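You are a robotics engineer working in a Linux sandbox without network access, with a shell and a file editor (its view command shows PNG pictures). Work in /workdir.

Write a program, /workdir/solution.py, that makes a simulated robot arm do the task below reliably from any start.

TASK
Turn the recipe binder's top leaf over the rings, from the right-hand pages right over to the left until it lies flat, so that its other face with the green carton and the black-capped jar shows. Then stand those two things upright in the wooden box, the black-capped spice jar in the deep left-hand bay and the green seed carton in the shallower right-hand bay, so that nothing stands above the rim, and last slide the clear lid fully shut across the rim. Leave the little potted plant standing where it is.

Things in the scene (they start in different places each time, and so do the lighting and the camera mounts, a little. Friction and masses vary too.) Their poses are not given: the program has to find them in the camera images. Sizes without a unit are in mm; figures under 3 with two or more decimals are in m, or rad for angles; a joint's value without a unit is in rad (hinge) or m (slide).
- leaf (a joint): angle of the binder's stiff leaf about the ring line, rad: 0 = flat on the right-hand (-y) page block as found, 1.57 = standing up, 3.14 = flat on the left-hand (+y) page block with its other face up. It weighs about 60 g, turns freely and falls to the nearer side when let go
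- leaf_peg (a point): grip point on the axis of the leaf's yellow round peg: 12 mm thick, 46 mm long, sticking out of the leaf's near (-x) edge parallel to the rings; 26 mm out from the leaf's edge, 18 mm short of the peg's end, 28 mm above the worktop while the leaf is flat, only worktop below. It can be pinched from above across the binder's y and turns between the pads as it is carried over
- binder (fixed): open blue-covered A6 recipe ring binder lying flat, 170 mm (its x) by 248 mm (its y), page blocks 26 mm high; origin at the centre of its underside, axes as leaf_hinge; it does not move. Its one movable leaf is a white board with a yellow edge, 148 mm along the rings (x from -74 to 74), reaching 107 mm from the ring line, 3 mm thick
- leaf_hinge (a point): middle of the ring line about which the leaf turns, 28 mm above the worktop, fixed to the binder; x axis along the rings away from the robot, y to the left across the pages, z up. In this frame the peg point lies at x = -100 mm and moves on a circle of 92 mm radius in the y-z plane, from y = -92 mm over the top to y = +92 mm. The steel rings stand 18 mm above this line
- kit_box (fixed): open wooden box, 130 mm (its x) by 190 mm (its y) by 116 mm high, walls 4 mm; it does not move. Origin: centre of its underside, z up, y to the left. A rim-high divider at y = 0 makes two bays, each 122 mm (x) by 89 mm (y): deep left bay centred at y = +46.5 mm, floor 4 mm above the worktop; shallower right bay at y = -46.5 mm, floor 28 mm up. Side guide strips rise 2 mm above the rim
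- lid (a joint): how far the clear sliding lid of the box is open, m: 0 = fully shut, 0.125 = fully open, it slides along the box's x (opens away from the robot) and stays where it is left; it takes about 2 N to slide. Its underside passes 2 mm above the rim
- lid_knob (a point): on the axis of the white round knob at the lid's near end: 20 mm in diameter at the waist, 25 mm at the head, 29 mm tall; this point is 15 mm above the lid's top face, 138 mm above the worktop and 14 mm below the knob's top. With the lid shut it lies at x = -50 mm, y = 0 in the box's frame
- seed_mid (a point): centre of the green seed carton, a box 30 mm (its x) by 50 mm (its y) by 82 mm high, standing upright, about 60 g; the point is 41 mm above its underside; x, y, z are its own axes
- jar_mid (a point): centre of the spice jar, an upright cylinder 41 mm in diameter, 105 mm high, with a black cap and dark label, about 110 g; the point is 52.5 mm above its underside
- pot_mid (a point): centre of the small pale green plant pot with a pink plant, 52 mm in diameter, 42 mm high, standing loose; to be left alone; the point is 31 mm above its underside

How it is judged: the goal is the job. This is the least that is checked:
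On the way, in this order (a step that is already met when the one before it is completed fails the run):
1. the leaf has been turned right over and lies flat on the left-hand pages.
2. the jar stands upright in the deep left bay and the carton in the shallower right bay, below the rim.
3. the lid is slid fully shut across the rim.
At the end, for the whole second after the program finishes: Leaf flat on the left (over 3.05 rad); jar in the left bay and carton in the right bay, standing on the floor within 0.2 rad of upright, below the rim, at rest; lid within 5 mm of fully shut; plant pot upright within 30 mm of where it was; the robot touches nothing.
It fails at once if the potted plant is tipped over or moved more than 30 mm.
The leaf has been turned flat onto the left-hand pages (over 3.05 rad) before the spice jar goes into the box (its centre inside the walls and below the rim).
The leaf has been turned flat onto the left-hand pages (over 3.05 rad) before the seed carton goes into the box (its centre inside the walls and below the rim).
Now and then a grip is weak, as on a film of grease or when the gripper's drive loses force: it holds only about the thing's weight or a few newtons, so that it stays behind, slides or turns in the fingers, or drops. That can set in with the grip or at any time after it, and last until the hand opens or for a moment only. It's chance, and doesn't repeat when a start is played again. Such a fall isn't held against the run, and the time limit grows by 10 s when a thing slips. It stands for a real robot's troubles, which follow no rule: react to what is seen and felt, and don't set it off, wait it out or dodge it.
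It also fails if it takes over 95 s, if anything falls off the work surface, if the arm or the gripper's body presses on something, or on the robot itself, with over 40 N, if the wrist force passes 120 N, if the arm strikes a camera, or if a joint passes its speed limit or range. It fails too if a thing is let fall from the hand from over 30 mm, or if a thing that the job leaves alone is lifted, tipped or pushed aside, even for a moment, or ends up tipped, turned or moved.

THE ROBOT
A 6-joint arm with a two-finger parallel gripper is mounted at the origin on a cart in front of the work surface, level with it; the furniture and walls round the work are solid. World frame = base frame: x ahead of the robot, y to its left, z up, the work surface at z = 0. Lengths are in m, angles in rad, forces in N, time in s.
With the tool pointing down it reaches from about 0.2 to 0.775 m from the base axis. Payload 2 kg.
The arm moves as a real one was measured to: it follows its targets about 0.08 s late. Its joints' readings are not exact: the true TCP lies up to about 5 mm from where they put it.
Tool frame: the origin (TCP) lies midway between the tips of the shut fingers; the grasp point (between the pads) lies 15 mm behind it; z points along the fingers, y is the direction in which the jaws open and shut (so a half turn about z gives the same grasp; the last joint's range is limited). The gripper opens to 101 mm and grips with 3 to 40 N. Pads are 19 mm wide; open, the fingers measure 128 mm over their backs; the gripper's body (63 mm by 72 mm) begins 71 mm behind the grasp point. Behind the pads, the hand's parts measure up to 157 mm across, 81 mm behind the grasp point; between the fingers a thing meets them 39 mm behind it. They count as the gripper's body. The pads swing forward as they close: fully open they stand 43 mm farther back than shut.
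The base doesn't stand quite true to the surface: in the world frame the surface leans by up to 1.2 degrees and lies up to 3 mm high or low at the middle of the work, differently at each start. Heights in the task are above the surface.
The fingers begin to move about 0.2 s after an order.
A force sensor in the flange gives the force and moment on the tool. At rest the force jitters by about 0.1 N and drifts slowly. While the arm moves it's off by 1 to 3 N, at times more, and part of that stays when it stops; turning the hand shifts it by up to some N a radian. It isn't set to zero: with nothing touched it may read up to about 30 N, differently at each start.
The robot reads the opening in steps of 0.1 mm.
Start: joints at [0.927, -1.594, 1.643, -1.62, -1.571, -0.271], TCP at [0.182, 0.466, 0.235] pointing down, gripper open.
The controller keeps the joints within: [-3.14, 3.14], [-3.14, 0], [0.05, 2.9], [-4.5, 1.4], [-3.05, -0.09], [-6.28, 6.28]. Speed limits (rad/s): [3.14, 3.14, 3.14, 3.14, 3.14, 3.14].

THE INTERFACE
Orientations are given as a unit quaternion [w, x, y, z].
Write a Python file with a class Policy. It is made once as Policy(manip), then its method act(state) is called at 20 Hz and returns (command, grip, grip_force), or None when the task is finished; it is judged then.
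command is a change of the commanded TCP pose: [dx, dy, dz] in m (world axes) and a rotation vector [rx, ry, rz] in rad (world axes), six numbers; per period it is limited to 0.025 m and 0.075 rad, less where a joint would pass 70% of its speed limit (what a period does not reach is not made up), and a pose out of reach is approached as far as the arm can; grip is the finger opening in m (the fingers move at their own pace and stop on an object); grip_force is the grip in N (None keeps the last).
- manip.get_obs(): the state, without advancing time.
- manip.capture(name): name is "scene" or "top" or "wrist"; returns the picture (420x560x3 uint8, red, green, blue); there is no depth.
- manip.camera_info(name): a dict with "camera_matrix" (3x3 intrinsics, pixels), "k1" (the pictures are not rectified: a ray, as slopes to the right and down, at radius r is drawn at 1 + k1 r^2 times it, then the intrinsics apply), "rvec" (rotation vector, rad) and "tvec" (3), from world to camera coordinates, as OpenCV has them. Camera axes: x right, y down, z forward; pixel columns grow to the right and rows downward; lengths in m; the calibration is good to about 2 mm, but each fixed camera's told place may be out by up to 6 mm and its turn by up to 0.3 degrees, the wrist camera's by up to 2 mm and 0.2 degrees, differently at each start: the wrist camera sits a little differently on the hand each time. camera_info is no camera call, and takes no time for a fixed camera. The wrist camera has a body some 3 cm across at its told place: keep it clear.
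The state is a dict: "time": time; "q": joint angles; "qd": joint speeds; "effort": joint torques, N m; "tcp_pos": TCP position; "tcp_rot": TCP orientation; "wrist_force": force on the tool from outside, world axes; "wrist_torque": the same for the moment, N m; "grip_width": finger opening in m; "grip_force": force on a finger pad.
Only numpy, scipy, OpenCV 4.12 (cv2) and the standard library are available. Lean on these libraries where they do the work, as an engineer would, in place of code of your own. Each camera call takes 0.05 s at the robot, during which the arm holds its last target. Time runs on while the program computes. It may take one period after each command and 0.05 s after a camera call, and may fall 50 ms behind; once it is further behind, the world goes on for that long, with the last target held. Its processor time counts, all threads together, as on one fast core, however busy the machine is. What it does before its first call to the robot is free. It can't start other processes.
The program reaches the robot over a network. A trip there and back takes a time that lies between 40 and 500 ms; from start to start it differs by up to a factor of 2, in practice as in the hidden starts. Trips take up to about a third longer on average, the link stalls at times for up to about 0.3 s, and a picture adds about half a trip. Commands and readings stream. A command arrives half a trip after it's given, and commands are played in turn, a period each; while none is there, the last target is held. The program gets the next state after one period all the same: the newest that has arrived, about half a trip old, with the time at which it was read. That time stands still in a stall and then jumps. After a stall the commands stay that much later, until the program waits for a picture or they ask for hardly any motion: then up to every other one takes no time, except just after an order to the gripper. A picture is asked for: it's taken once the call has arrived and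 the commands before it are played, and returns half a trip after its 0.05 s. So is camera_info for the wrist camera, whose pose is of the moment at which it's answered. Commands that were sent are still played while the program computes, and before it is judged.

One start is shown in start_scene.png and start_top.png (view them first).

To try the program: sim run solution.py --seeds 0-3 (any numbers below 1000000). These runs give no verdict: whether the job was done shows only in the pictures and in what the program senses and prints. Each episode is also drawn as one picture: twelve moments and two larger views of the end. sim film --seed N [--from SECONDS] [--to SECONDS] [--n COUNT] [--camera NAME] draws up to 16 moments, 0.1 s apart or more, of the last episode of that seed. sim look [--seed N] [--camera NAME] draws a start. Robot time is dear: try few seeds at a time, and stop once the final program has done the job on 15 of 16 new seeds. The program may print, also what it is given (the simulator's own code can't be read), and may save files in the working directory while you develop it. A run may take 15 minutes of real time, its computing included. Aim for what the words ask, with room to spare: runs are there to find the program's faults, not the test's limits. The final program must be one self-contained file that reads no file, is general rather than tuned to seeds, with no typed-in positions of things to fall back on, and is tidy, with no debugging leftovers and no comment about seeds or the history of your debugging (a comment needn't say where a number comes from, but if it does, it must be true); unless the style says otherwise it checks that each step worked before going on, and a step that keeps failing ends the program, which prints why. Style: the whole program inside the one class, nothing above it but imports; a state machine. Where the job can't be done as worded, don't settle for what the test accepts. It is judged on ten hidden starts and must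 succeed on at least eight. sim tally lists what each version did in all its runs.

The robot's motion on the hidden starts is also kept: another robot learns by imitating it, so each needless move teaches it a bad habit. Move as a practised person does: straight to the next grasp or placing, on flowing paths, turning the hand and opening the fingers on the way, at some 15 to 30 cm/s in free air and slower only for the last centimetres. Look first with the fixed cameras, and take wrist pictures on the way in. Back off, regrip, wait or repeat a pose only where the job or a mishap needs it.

View /workdir/start_scene.png

View /workdir/start_top.png

```bash
cd /workdir; ls -la; sim --help; sim run --help; sim look --help; sim film --help; nproc; python3 -V
```

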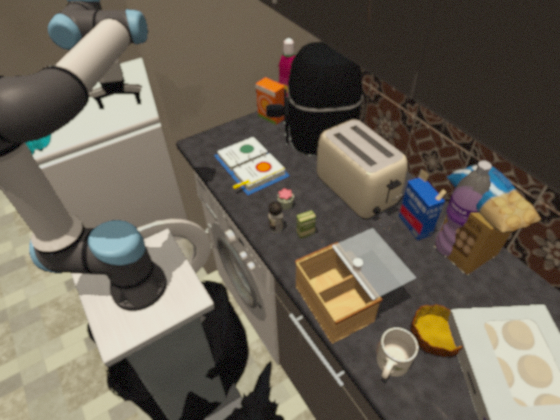

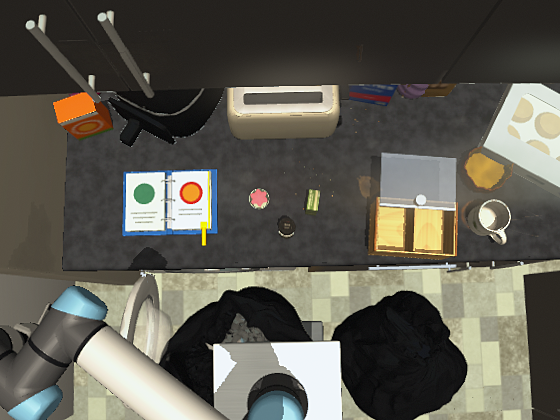

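```text
total 692
drwxr-xr-x  3 agent agent   4096 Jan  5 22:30 .
drwxr-xr-x 23 root  root    4096 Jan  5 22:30 ..
drwxr-xr-x  2 agent agent   4096 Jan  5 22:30 pics
-rw-r--r--  1 agent agent 375226 Jan  1  1970 start_scene.png
-rw-r--r--  1 agent agent 317995 Jan  1  1970 start_top.png
usage: sim [-h] {run,look,film,tally} ...

positional arguments:
  {run,look,film,tally}

options:
  -h, --help            show this help message and exit
usage: sim run [-h] [--seeds SEEDS] [--film] program

positional arguments:
  program

options:
  -h, --help     show this help message and exit
  --seeds SEEDS
  --film
usage: sim look [-h] [--seed SEED] [--camera CAMERA]

options:
  -h, --help       show this help message and exit
  --seed SEED
  --camera CAMERA
usage: sim film [-h] [--seed SEED] [--from START] [--to STOP] [--n N]
                [--camera CAMERA]

options:
  -h, --help       show this help message and exit
  --seed SEED
  --from START
  --to STOP
  --n N
  --camera CAMERA
4
Python 3.13.15
```

```bash
cd /workdir; for s in 0 1 2 3 4 5 6 7; do sim look --seed $s --camera top; done; sim look --seed 0; sim look --seed 0 --camera wrist; ls pics; sim tally; python3 -c "import cv2, scipy, numpy; print(cv2.__version__, scipy.__version__)"; pip list 2>/dev/null
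```

```text
picture: /workdir/pics/look_1.png
picture: /workdir/pics/look_2.png
picture: /workdir/pics/look_3.png
picture: /workdir/pics/look_4.png
picture: /workdir/pics/look_5.png
picture: /workdir/pics/look_6.png
picture: /workdir/pics/look_7.png
picture: /workdir/pics/look_8.png
picture: /workdir/pics/look_9.png
picture: /workdir/pics/look_10.png
look_1.png
look_10.png
look_2.png
look_3.png
look_4.png
look_5.png
look_6.png
look_7.png
look_8.png
look_9.png
no runs yet
4.12.0 1.16.1
```

```bash
cd /workdir; python3 -c "
import cv2,numpy as np
ims=[cv2.imread(f'pics/look_{i}.png') for i in range(1,11)]
print([i.shape for i in ims])
ims=[cv2.resize(i,(560,420)) for i in ims]
cv2.imwrite('m.png',np.vstack([np.hstack(ims[0:3]),np.hstack(ims[3:6]),np.hstack(ims[6:8]+[ims[9]])]))"
```

View /workdir/m.png

```text
[(420, 560, 3), (420, 560, 3), (420, 560, 3), (420, 560, 3), (420, 560, 3), (420, 560, 3), (420, 560, 3), (420, 560, 3), (420, 560, 3), (420, 560, 3)]
```

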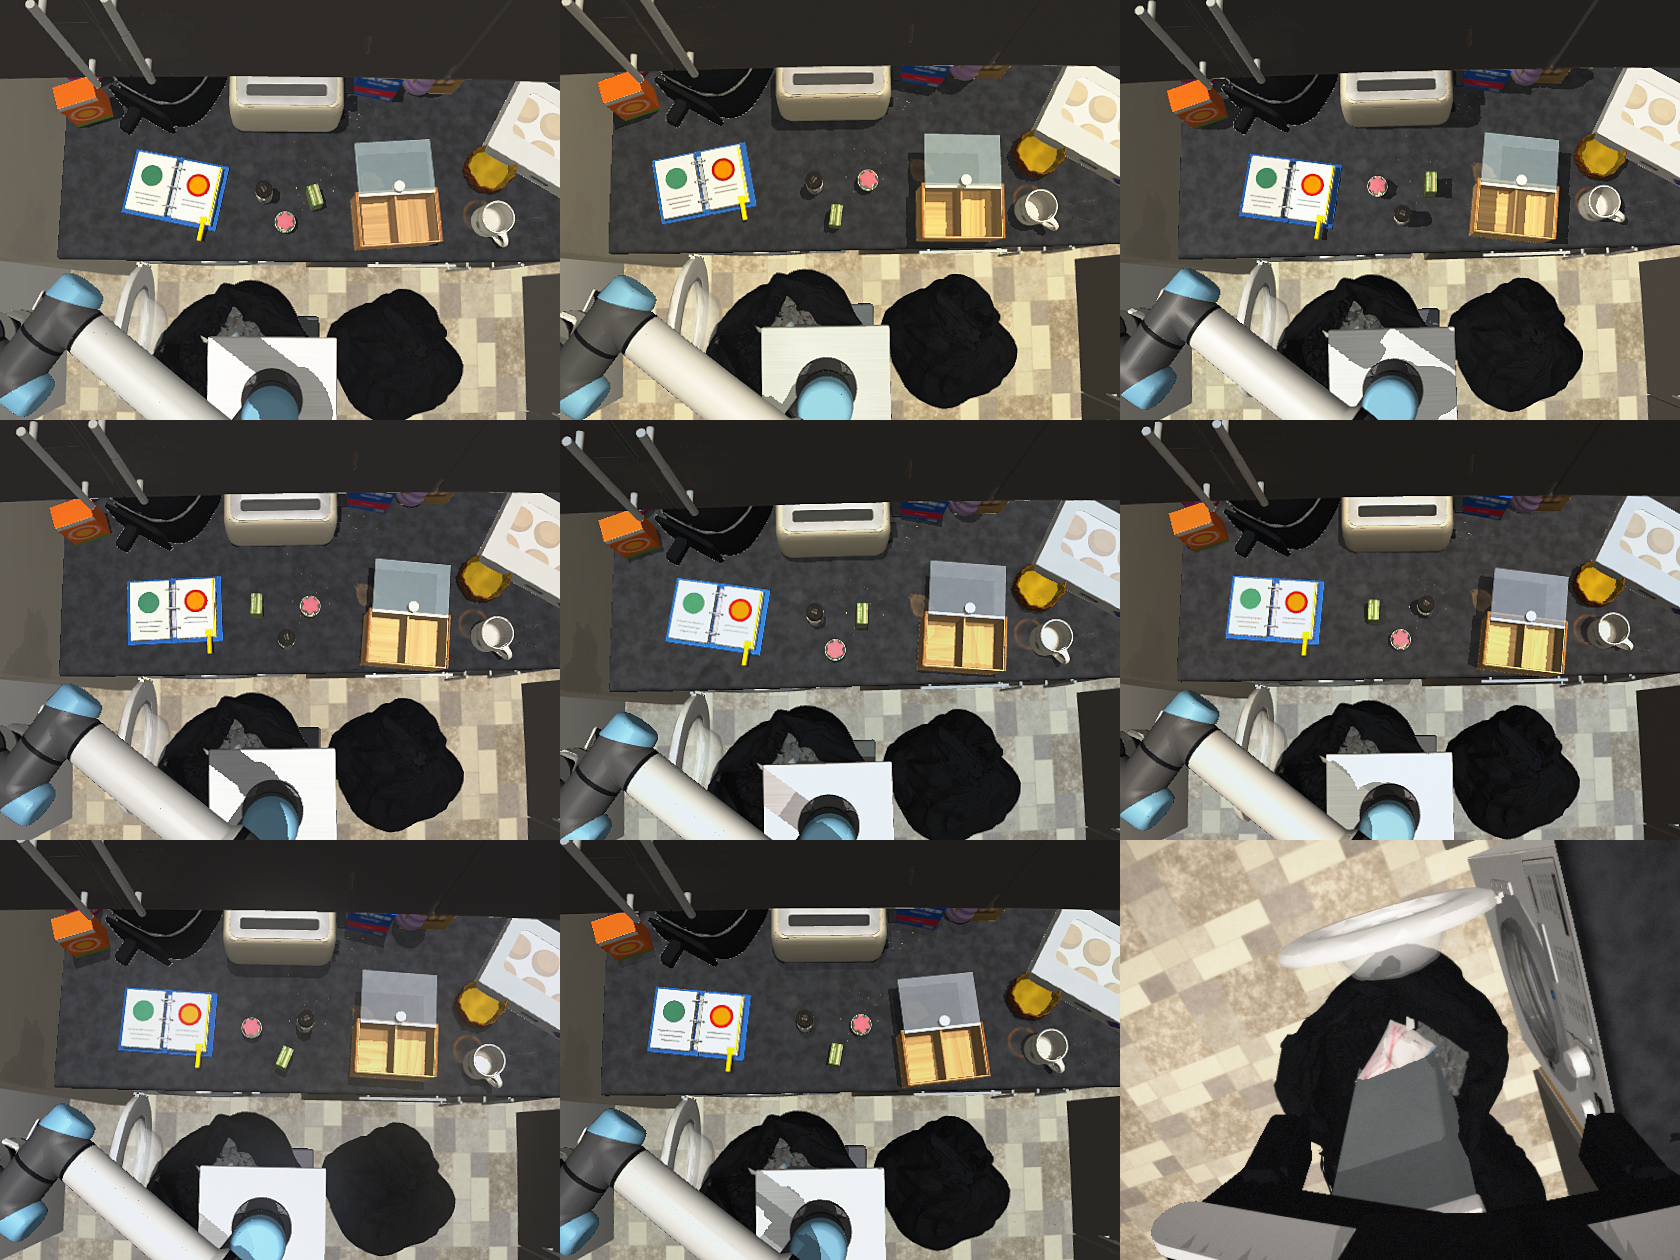

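```bash
cd /workdir; mkdir -p data; cat > probe.py <<'E'
import numpy as np, pickle, os
class Policy:
    def __init__(s,m):
        s.m=m
    def act(s,st):
        d={'st':st}
        for n in ['top','scene','wrist']:
            d[n]=(s.m.capture(n),s.m.camera_info(n)); print(n,s.m.get_obs()['time'])
        i=len([f for f in os.listdir('data') if f.startswith('p')])
        pickle.dump(d,open(f'data/p{i}.pkl','wb'))
        print(i)
        if i==0: print(st,{n:d[n][1] for n in ['top','scene','wrist']})
        return None
E
time sim run probe.py --seeds 0; ls data
```

```text
seed 0: ran (2.51 s)
  peaks (forces smoothed over 0.04 s; joint_speed as a share of its limit): {'wrist_N': 0.02, 'joint_speed': 0.0}
  printed:
    top 0.2333
    scene 0.5583
    wrist 1.1
    0
    {'time': 0.0, 'q': array([ 0.926688, -1.5939  ,  1.643412, -1.6203  , -1.5708  , -0.27132 ]), 'qd': array([ 0.0018243 , -0.00102427, -0.00393013, -0.00153773, -0.00347224,
           -0.00034821]), 'effort': array([-1.66800883e-02, -2.19733812e+01, -2.24720155e+01, -2.38156094e+00,
           -7.58073247e-03,  2.73906120e-03]), 'tcp_pos': array([0.18210295, 0.4656477 , 0.23498797]), 'tcp_rot': array([ 3.07887162e-06,  8.25897589e-01,  5.63820159e-01, -3.35075167e-06]), 'wrist_force': array([  5.49928697,  10.41546254, -17.43606474]), 'wrist_torque': array([ 0.25416711, -0.32569342, -0.11359273]), 'grip_force': 0.0, 'grip_width': 0.1008} {'top': {'camera_matrix': array([[556.97618245,   0.        , 276.44501815],
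           [  0.        , 556.97618245, 209.86325989],
           [  0.        ,   0.        ,   1.        ]]), 'k1': -0.11269484355166563, 'rvec': array([ 2.1425021 , -2.13830777,  0.14867488]), 'tvec': array([-0.01049826,  0.46832087,  1.35453251])}, 'scene': {'camera_matrix': array([[422.82451377,   0.        , 286.25725977],
           [  0.        , 422.82451377, 206.36033757],
           [  0.        ,   0.        ,   1.        ]]), 'k1': 0.005935048813928628, 'rvec': array([ 2.29250265, -0.65126005,  0.22357408]), 'tvec': array([-0.38470802,  0.21840238,  1.17803412])}, 'wrist': {'camera_matrix': array([[421.32803575,   0.        , 283.86122054],
           [  0.        , 421.32803575, 209.36902022],
           [  0.        ,   0.        ,   1.        ]]), 'k1': -0.06785734509821217, 'rvec': array([-2.69792307,  0.50968997,  0.10372726]), 'tvec': array([0.01592145, 0.38127009, 0.60605188])}}
1 run
p0.pkl

real	0m3.944s
user	0m0.019s
sys	0m0.011s
```

```bash
cd /workdir; sim run probe.py --seeds 1-15 | grep -E "seed|wrist [0-9]" | paste - - ; ls data; cat > an.py <<'E'
import pickle,numpy as np,cv2,glob
from scipy.spatial.transform import Rotation as Ro
np.set_printoptions(precision=4,suppress=True)
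for i in range(5):
    d=pickle.load(open(f'data/p{i}.pkl','rb'));st=d['st']
    Rt=Ro.from_quat(st['tcp_rot'],scalar_first=True).as_matrix()
    for n in ['top','scene','wrist']:
        c=d[n][1];R=cv2.Rodrigues(c['rvec'])[0];p=-R.T@c['tvec']
        print(n,p,R[2],c['k1'],c['camera_matrix'][0,0])
    print(Rt.T@(p-st['tcp_pos']));print(Rt.T@R.T)
print(Rt)
E
python3 an.py
```

```text
seed 1: ran (2.43 s)	    wrist 1.0417
seed 2: ran (2.37 s)	    wrist 0.9917
seed 3: ran (2.05 s)	    wrist 0.7
seed 4: ran (2.48 s)	    wrist 1.0917
seed 5: ran (2.62 s)	    wrist 1.225
seed 6: ran (2.68 s)	    wrist 1.2833
seed 7: ran (2.37 s)	    wrist 0.9917
seed 8: ran (2.51 s)	    wrist 1.125
seed 9: ran (2.49 s)	    wrist 1.1083
seed 10: ran (2.54 s)	    wrist 1.1333
seed 11: ran (2.41 s)	    wrist 0.9917
seed 12: ran (2.23 s)	    wrist 0.8667
seed 13: ran (2.22 s)	    wrist 0.8583
seed 14: ran (2.1 s)	    wrist 0.7333
seed 15: ran (2.48 s)	    wrist 1.0917
p0.pkl
p1.pkl
p10.pkl
p11.pkl
p12.pkl
p13.pkl
p14.pkl
p15.pkl
p2.pkl
p3.pkl
p4.pkl
p5.pkl
p6.pkl
p7.pkl
p8.pkl
p9.pkl
top [ 0.2638 -0.0224  1.4086] [ 0.1473  0.0093 -0.9891] -0.11269484355166563 556.9761824483421
scene [ 0.0137 -0.7815  0.9861] [ 0.3401  0.6073 -0.718 ] 0.005935048813928628 422.8245137659759
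wrist [0.1996 0.5529 0.4091] [-0.1425 -0.3635 -0.9206] -0.06785734509821217 421.3280357507599
[ 0.0876 -0.0155 -0.1741]
[[-0.0007 -0.9206 -0.3904]
 [ 1.     -0.0006 -0.0003]
 [ 0.0001 -0.3904  0.9206]]
top [ 0.2363 -0.0336  1.4187] [ 0.1502  0.0083 -0.9886] -0.11269484355166563 556.9761824483421
scene [-0.0016 -0.7649  0.9892] [ 0.3551  0.6068 -0.7111] 0.005935048813928628 422.8245137659759
wrist [0.1996 0.5529 0.4091] [-0.1425 -0.3635 -0.9206] -0.06785734509821217 421.3280357507599
[ 0.0876 -0.0155 -0.1741]
[[-0.0007 -0.9206 -0.3904]
 [ 1.     -0.0006 -0.0003]
 [ 0.0001 -0.3904  0.9206]]
top [ 0.2443 -0.0448  1.4287] [ 0.1471  0.0165 -0.989 ] -0.11269484355166563 556.9761824483421
scene [ 0.0052 -0.7846  0.9877] [ 0.3498  0.6026 -0.7173] 0.005935048813928628 422.8245137659759
wrist [0.1996 0.5529 0.4091] [-0.1425 -0.3635 -0.9206] -0.06785734509821217 421.3280357507599
[ 0.0876 -0.0155 -0.1741]
[[-0.0007 -0.9206 -0.3904]
 [ 1.     -0.0006 -0.0003]
 [ 0.0001 -0.3904  0.9206]]
top [ 0.2863 -0.0159  1.404 ] [ 0.1068 -0.0078 -0.9943] -0.11269484355166563 556.9761824483421
scene [ 0.046  -0.751   1.0018] [ 0.3419  0.5956 -0.7269] 0.005935048813928628 422.8245137659759
wrist [0.1996 0.5529 0.4091] [-0.1425 -0.3635 -0.9206] -0.06785734509821217 421.3280357507599
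[ 0.0876 -0.0155 -0.1741]
[[-0.0007 -0.9206 -0.3904]
 [ 1.     -0.0006 -0.0003]
 [ 0.0001 -0.3904  0.9206]]
top [ 0.2817 -0.0143  1.4028] [ 0.1378 -0.0125 -0.9904] -0.11269484355166563 556.9761824483421
scene [ 0.0367 -0.7447  1.0264] [ 0.3342  0.5757 -0.7463] 0.005935048813928628 422.8245137659759
wrist [0.1996 0.5529 0.4091] [-0.1425 -0.3635 -0.9206] -0.06785734509821217 421.3280357507599
[ 0.0876 -0.0155 -0.1741]
[[-0.0007 -0.9206 -0.3904]
 [ 1.     -0.0006 -0.0003]
 [ 0.0001 -0.3904  0.9206]]
[[ 0.3642  0.9313 -0.    ]
 [ 0.9313 -0.3642 -0.    ]
 [-0.      0.     -1.    ]]
```

```bash
cd /workdir; cat > lib.py <<'E'
import pickle,numpy as np,cv2,glob
from scipy.spatial.transform import Rotation as Ro
np.set_printoptions(precision=4,suppress=True,linewidth=160)
def proj(c,P):
    P=np.asarray(P,float);R=cv2.Rodrigues(c['rvec'])[0];X=P@R.T+c['tvec'];u=X[...,:2]/X[...,2:]
    u=u*(1+c['k1']*(u**2).sum(-1,keepdims=True));K=c['camera_matrix'];return u*K[0,0]+K[:2,2]
def ortho(im,c,z,x0,x1,y0,y1,s):
    X,Y=np.meshgrid(np.arange(x1,x0,-s),np.arange(y1,y0,-s),indexing='ij')
    uv=proj(c,np.stack([X,Y,np.full_like(X,z)],-1)).astype(np.float32)
    return cv2.remap(im,uv[...,0],uv[...,1],cv2.INTER_CUBIC)
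E
python3 -c "
from lib import *
o=[]
for i in (0,5):
    d=pickle.load(open(f'data/p{i}.pkl','rb'))
    a=ortho(*d['top'],0.0,.3,.8,-.65,.5,.0007)
    for x in np.arange(.4,.8,.1): cv2.putText(a,'-%.1f'%x,(0,int((.8-x)/.0007)+4),0,.5,(255,255,255))
    for y in np.arange(-.6,.5,.1): cv2.putText(a,'|%.1f'%y,(int((.5-y)/.0007),15),0,.5,(255,255,255))
    o.append(a)
cv2.imwrite('m.png',np.vstack(o)[...,::-1])
cv2.imwrite('m2.png',cv2.resize(d['scene'][0],None,fx=3,fy=3,interpolation=cv2.INTER_CUBIC)[...,::-1])"
```

View /workdir/m.png

View /workdir/m2.png

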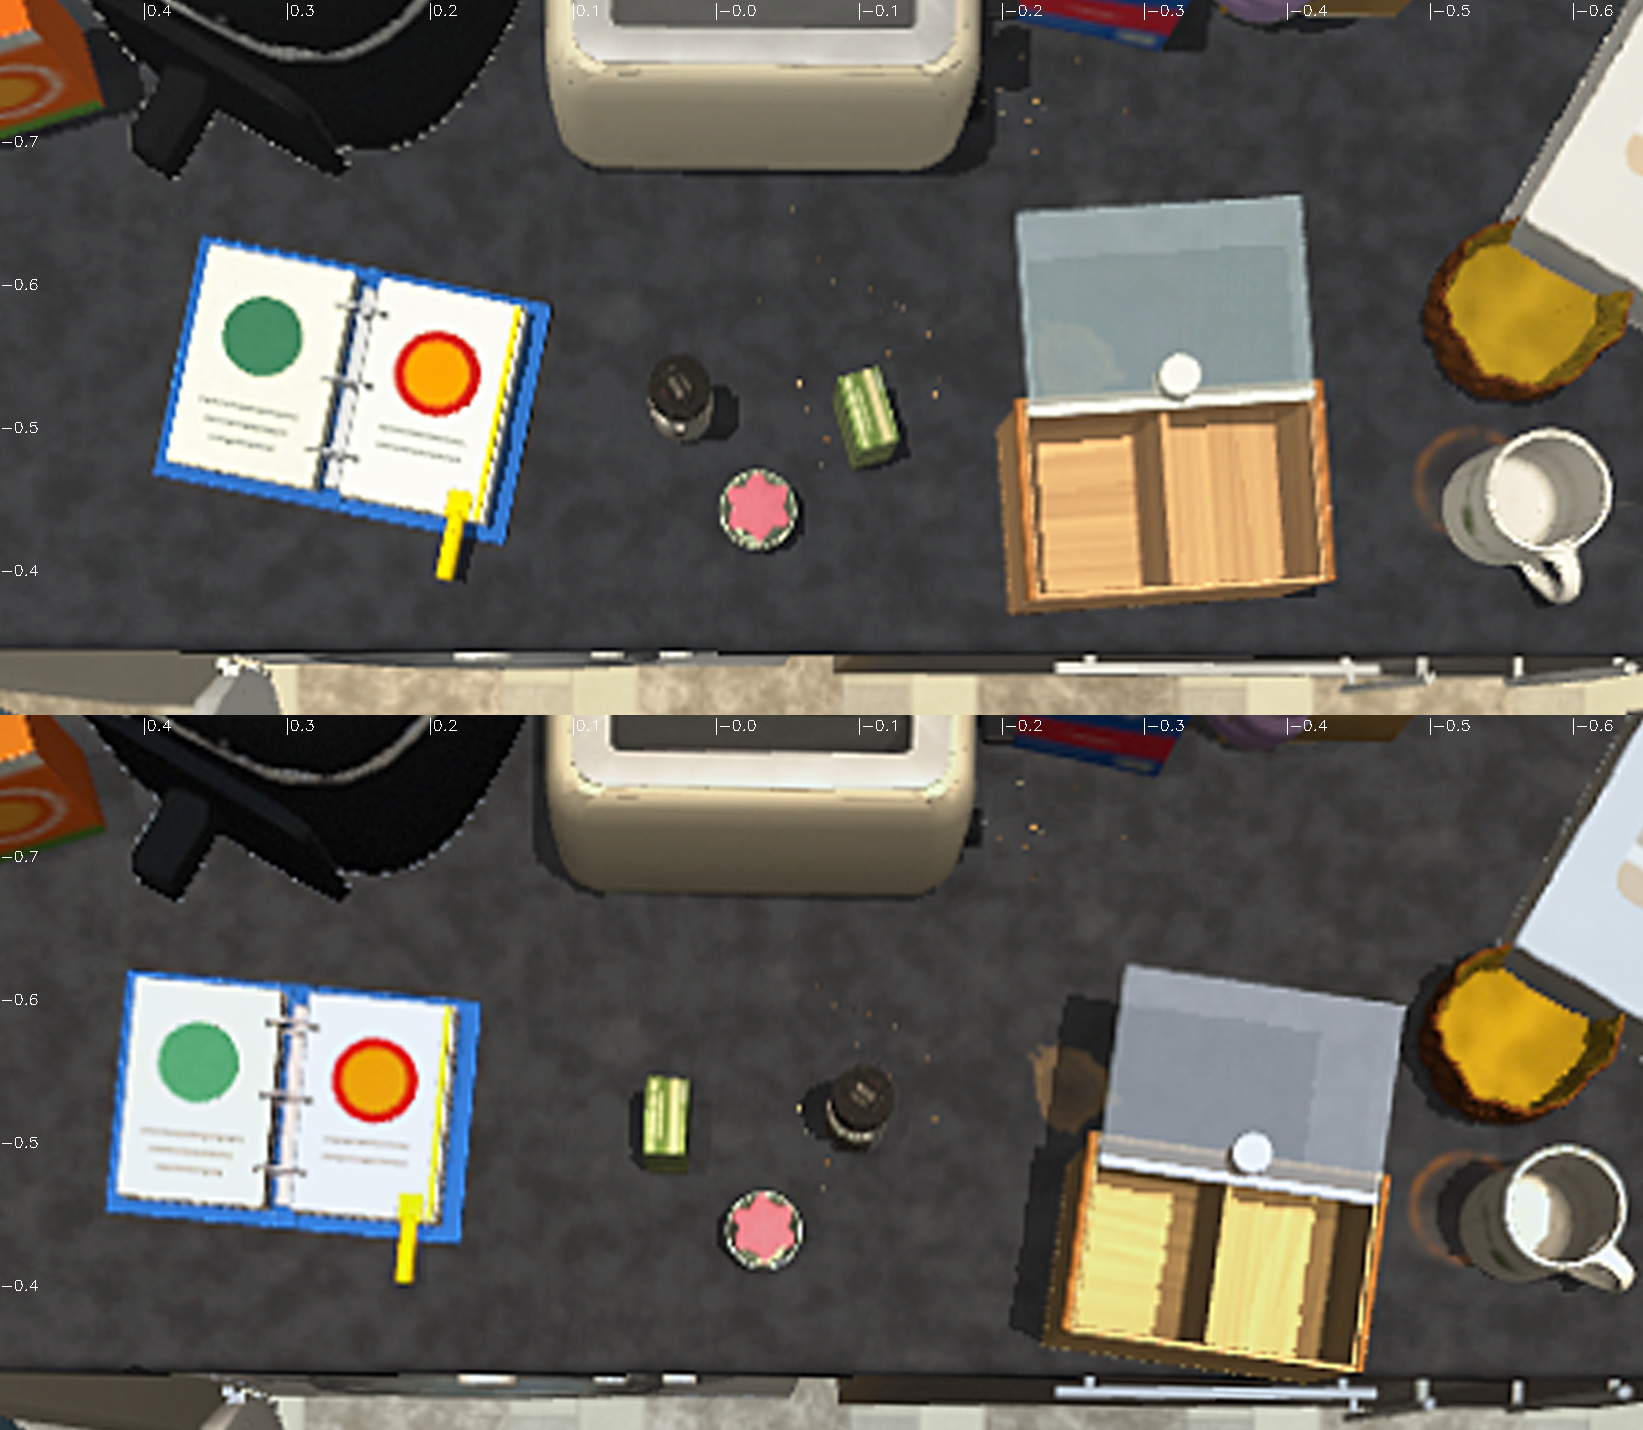

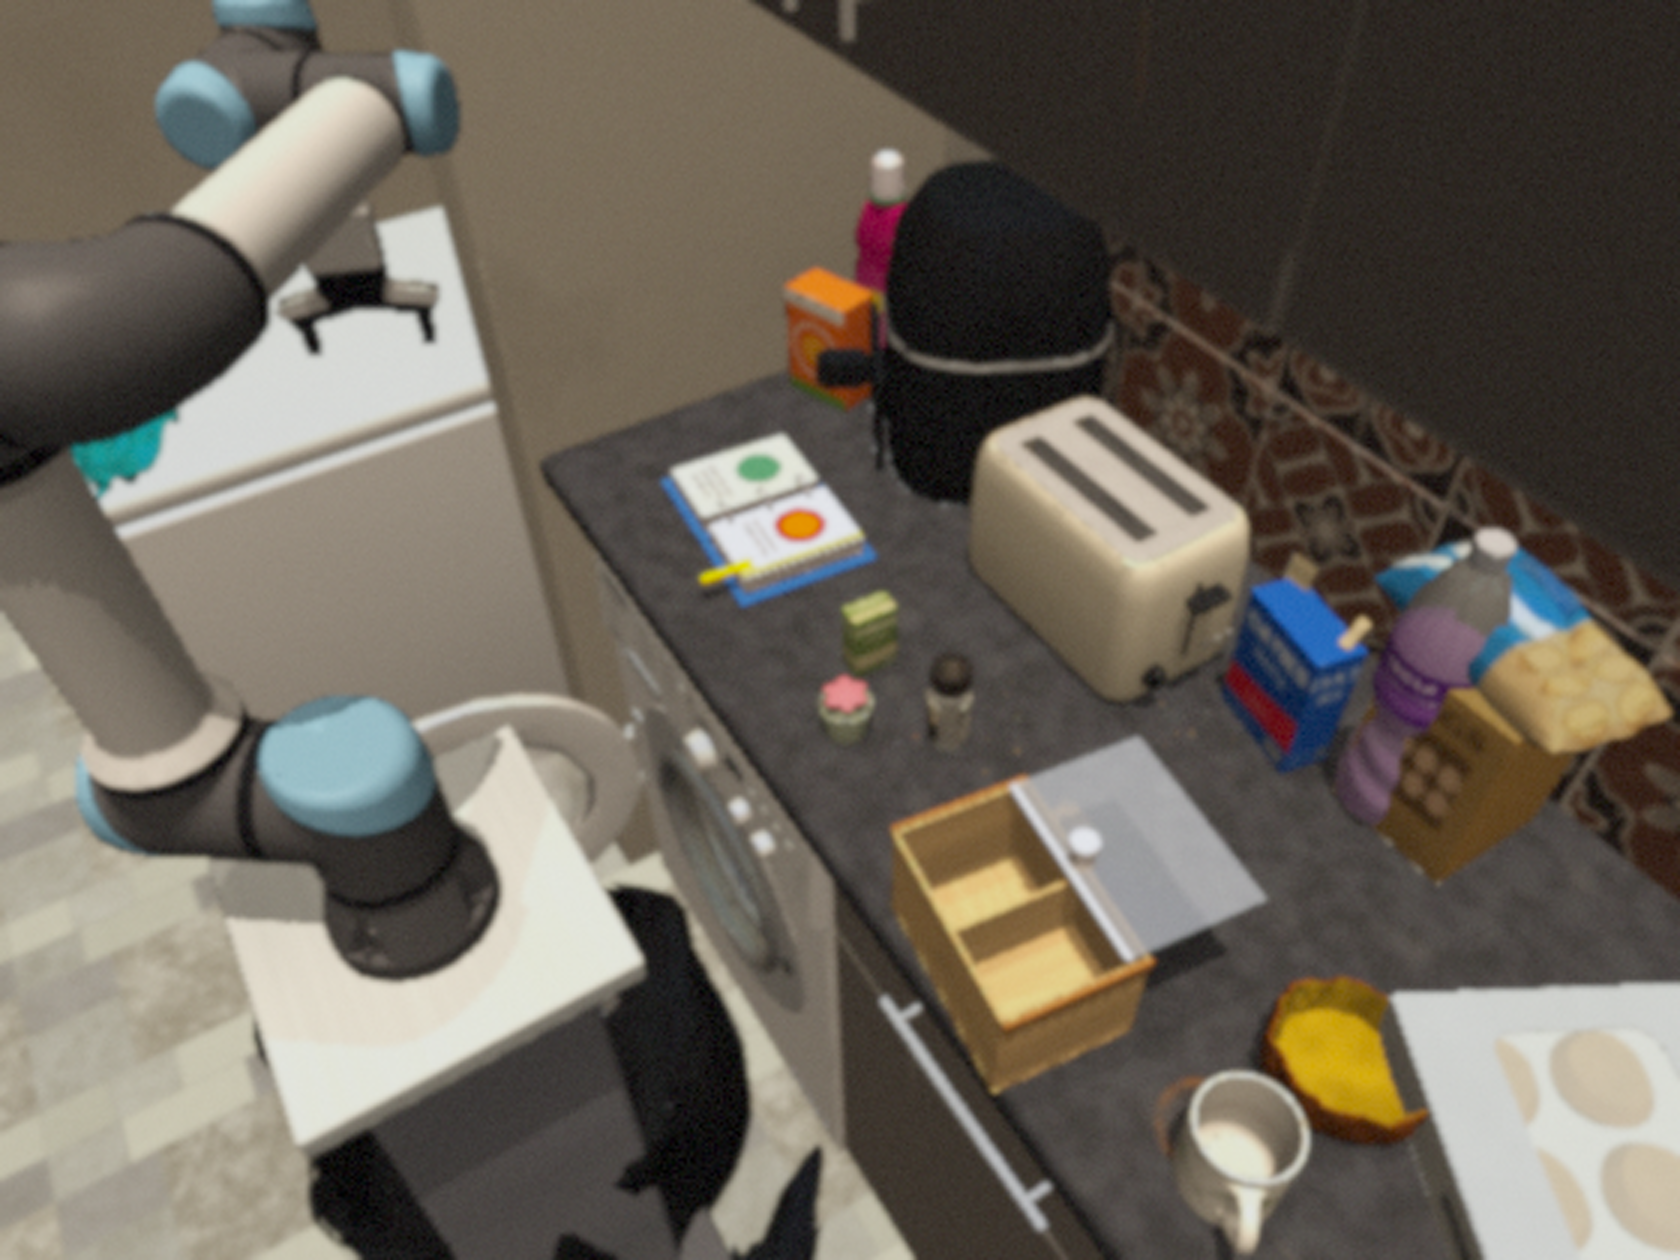

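```bash
cd /workdir; cat >> lib.py <<'E'
def ray(c,uv):
    u=cv2.undistortPoints(np.array(uv,float).reshape(-1,1,2),c['camera_matrix'],np.array([c['k1'],0,0,0]))[:,0]
    R=cv2.Rodrigues(c['rvec'])[0];return -R.T@c['tvec'],np.c_[u,np.ones(len(u))]@R
def grid(ims,n):
    ims=list(ims)
    while len(ims)%n: ims.append(ims[0]*0)
    return np.vstack([np.hstack(ims[i:i+n]) for i in range(0,len(ims),n)])
E
python3 -c "
from lib import *
d=pickle.load(open('data/p5.pkl','rb'))
o1,r1=ray(d['top'][1],[[275,76]]);o2,r2=ray(d['scene'][1],[[250,0],[380,86]])
for r in r2:
  t=np.linalg.solve(np.c_[r1[0,[0,2]],-r[[0,2]]],(o2-o1)[[0,2]]);print(o2+t[1]*r)
o=[]
for i in range(16):
    d=pickle.load(open(f'data/p{i}.pkl','rb'))
    o.append(ortho(*d['top'],0.0,.32,.7,-.55,.47,.0016))
cv2.imwrite('m.png',grid(o,3)[...,::-1])"
```

View /workdir/m.png

```text
[0.6045 0.3873 0.5475]
[ 0.6126 -0.1694  0.5278]
```

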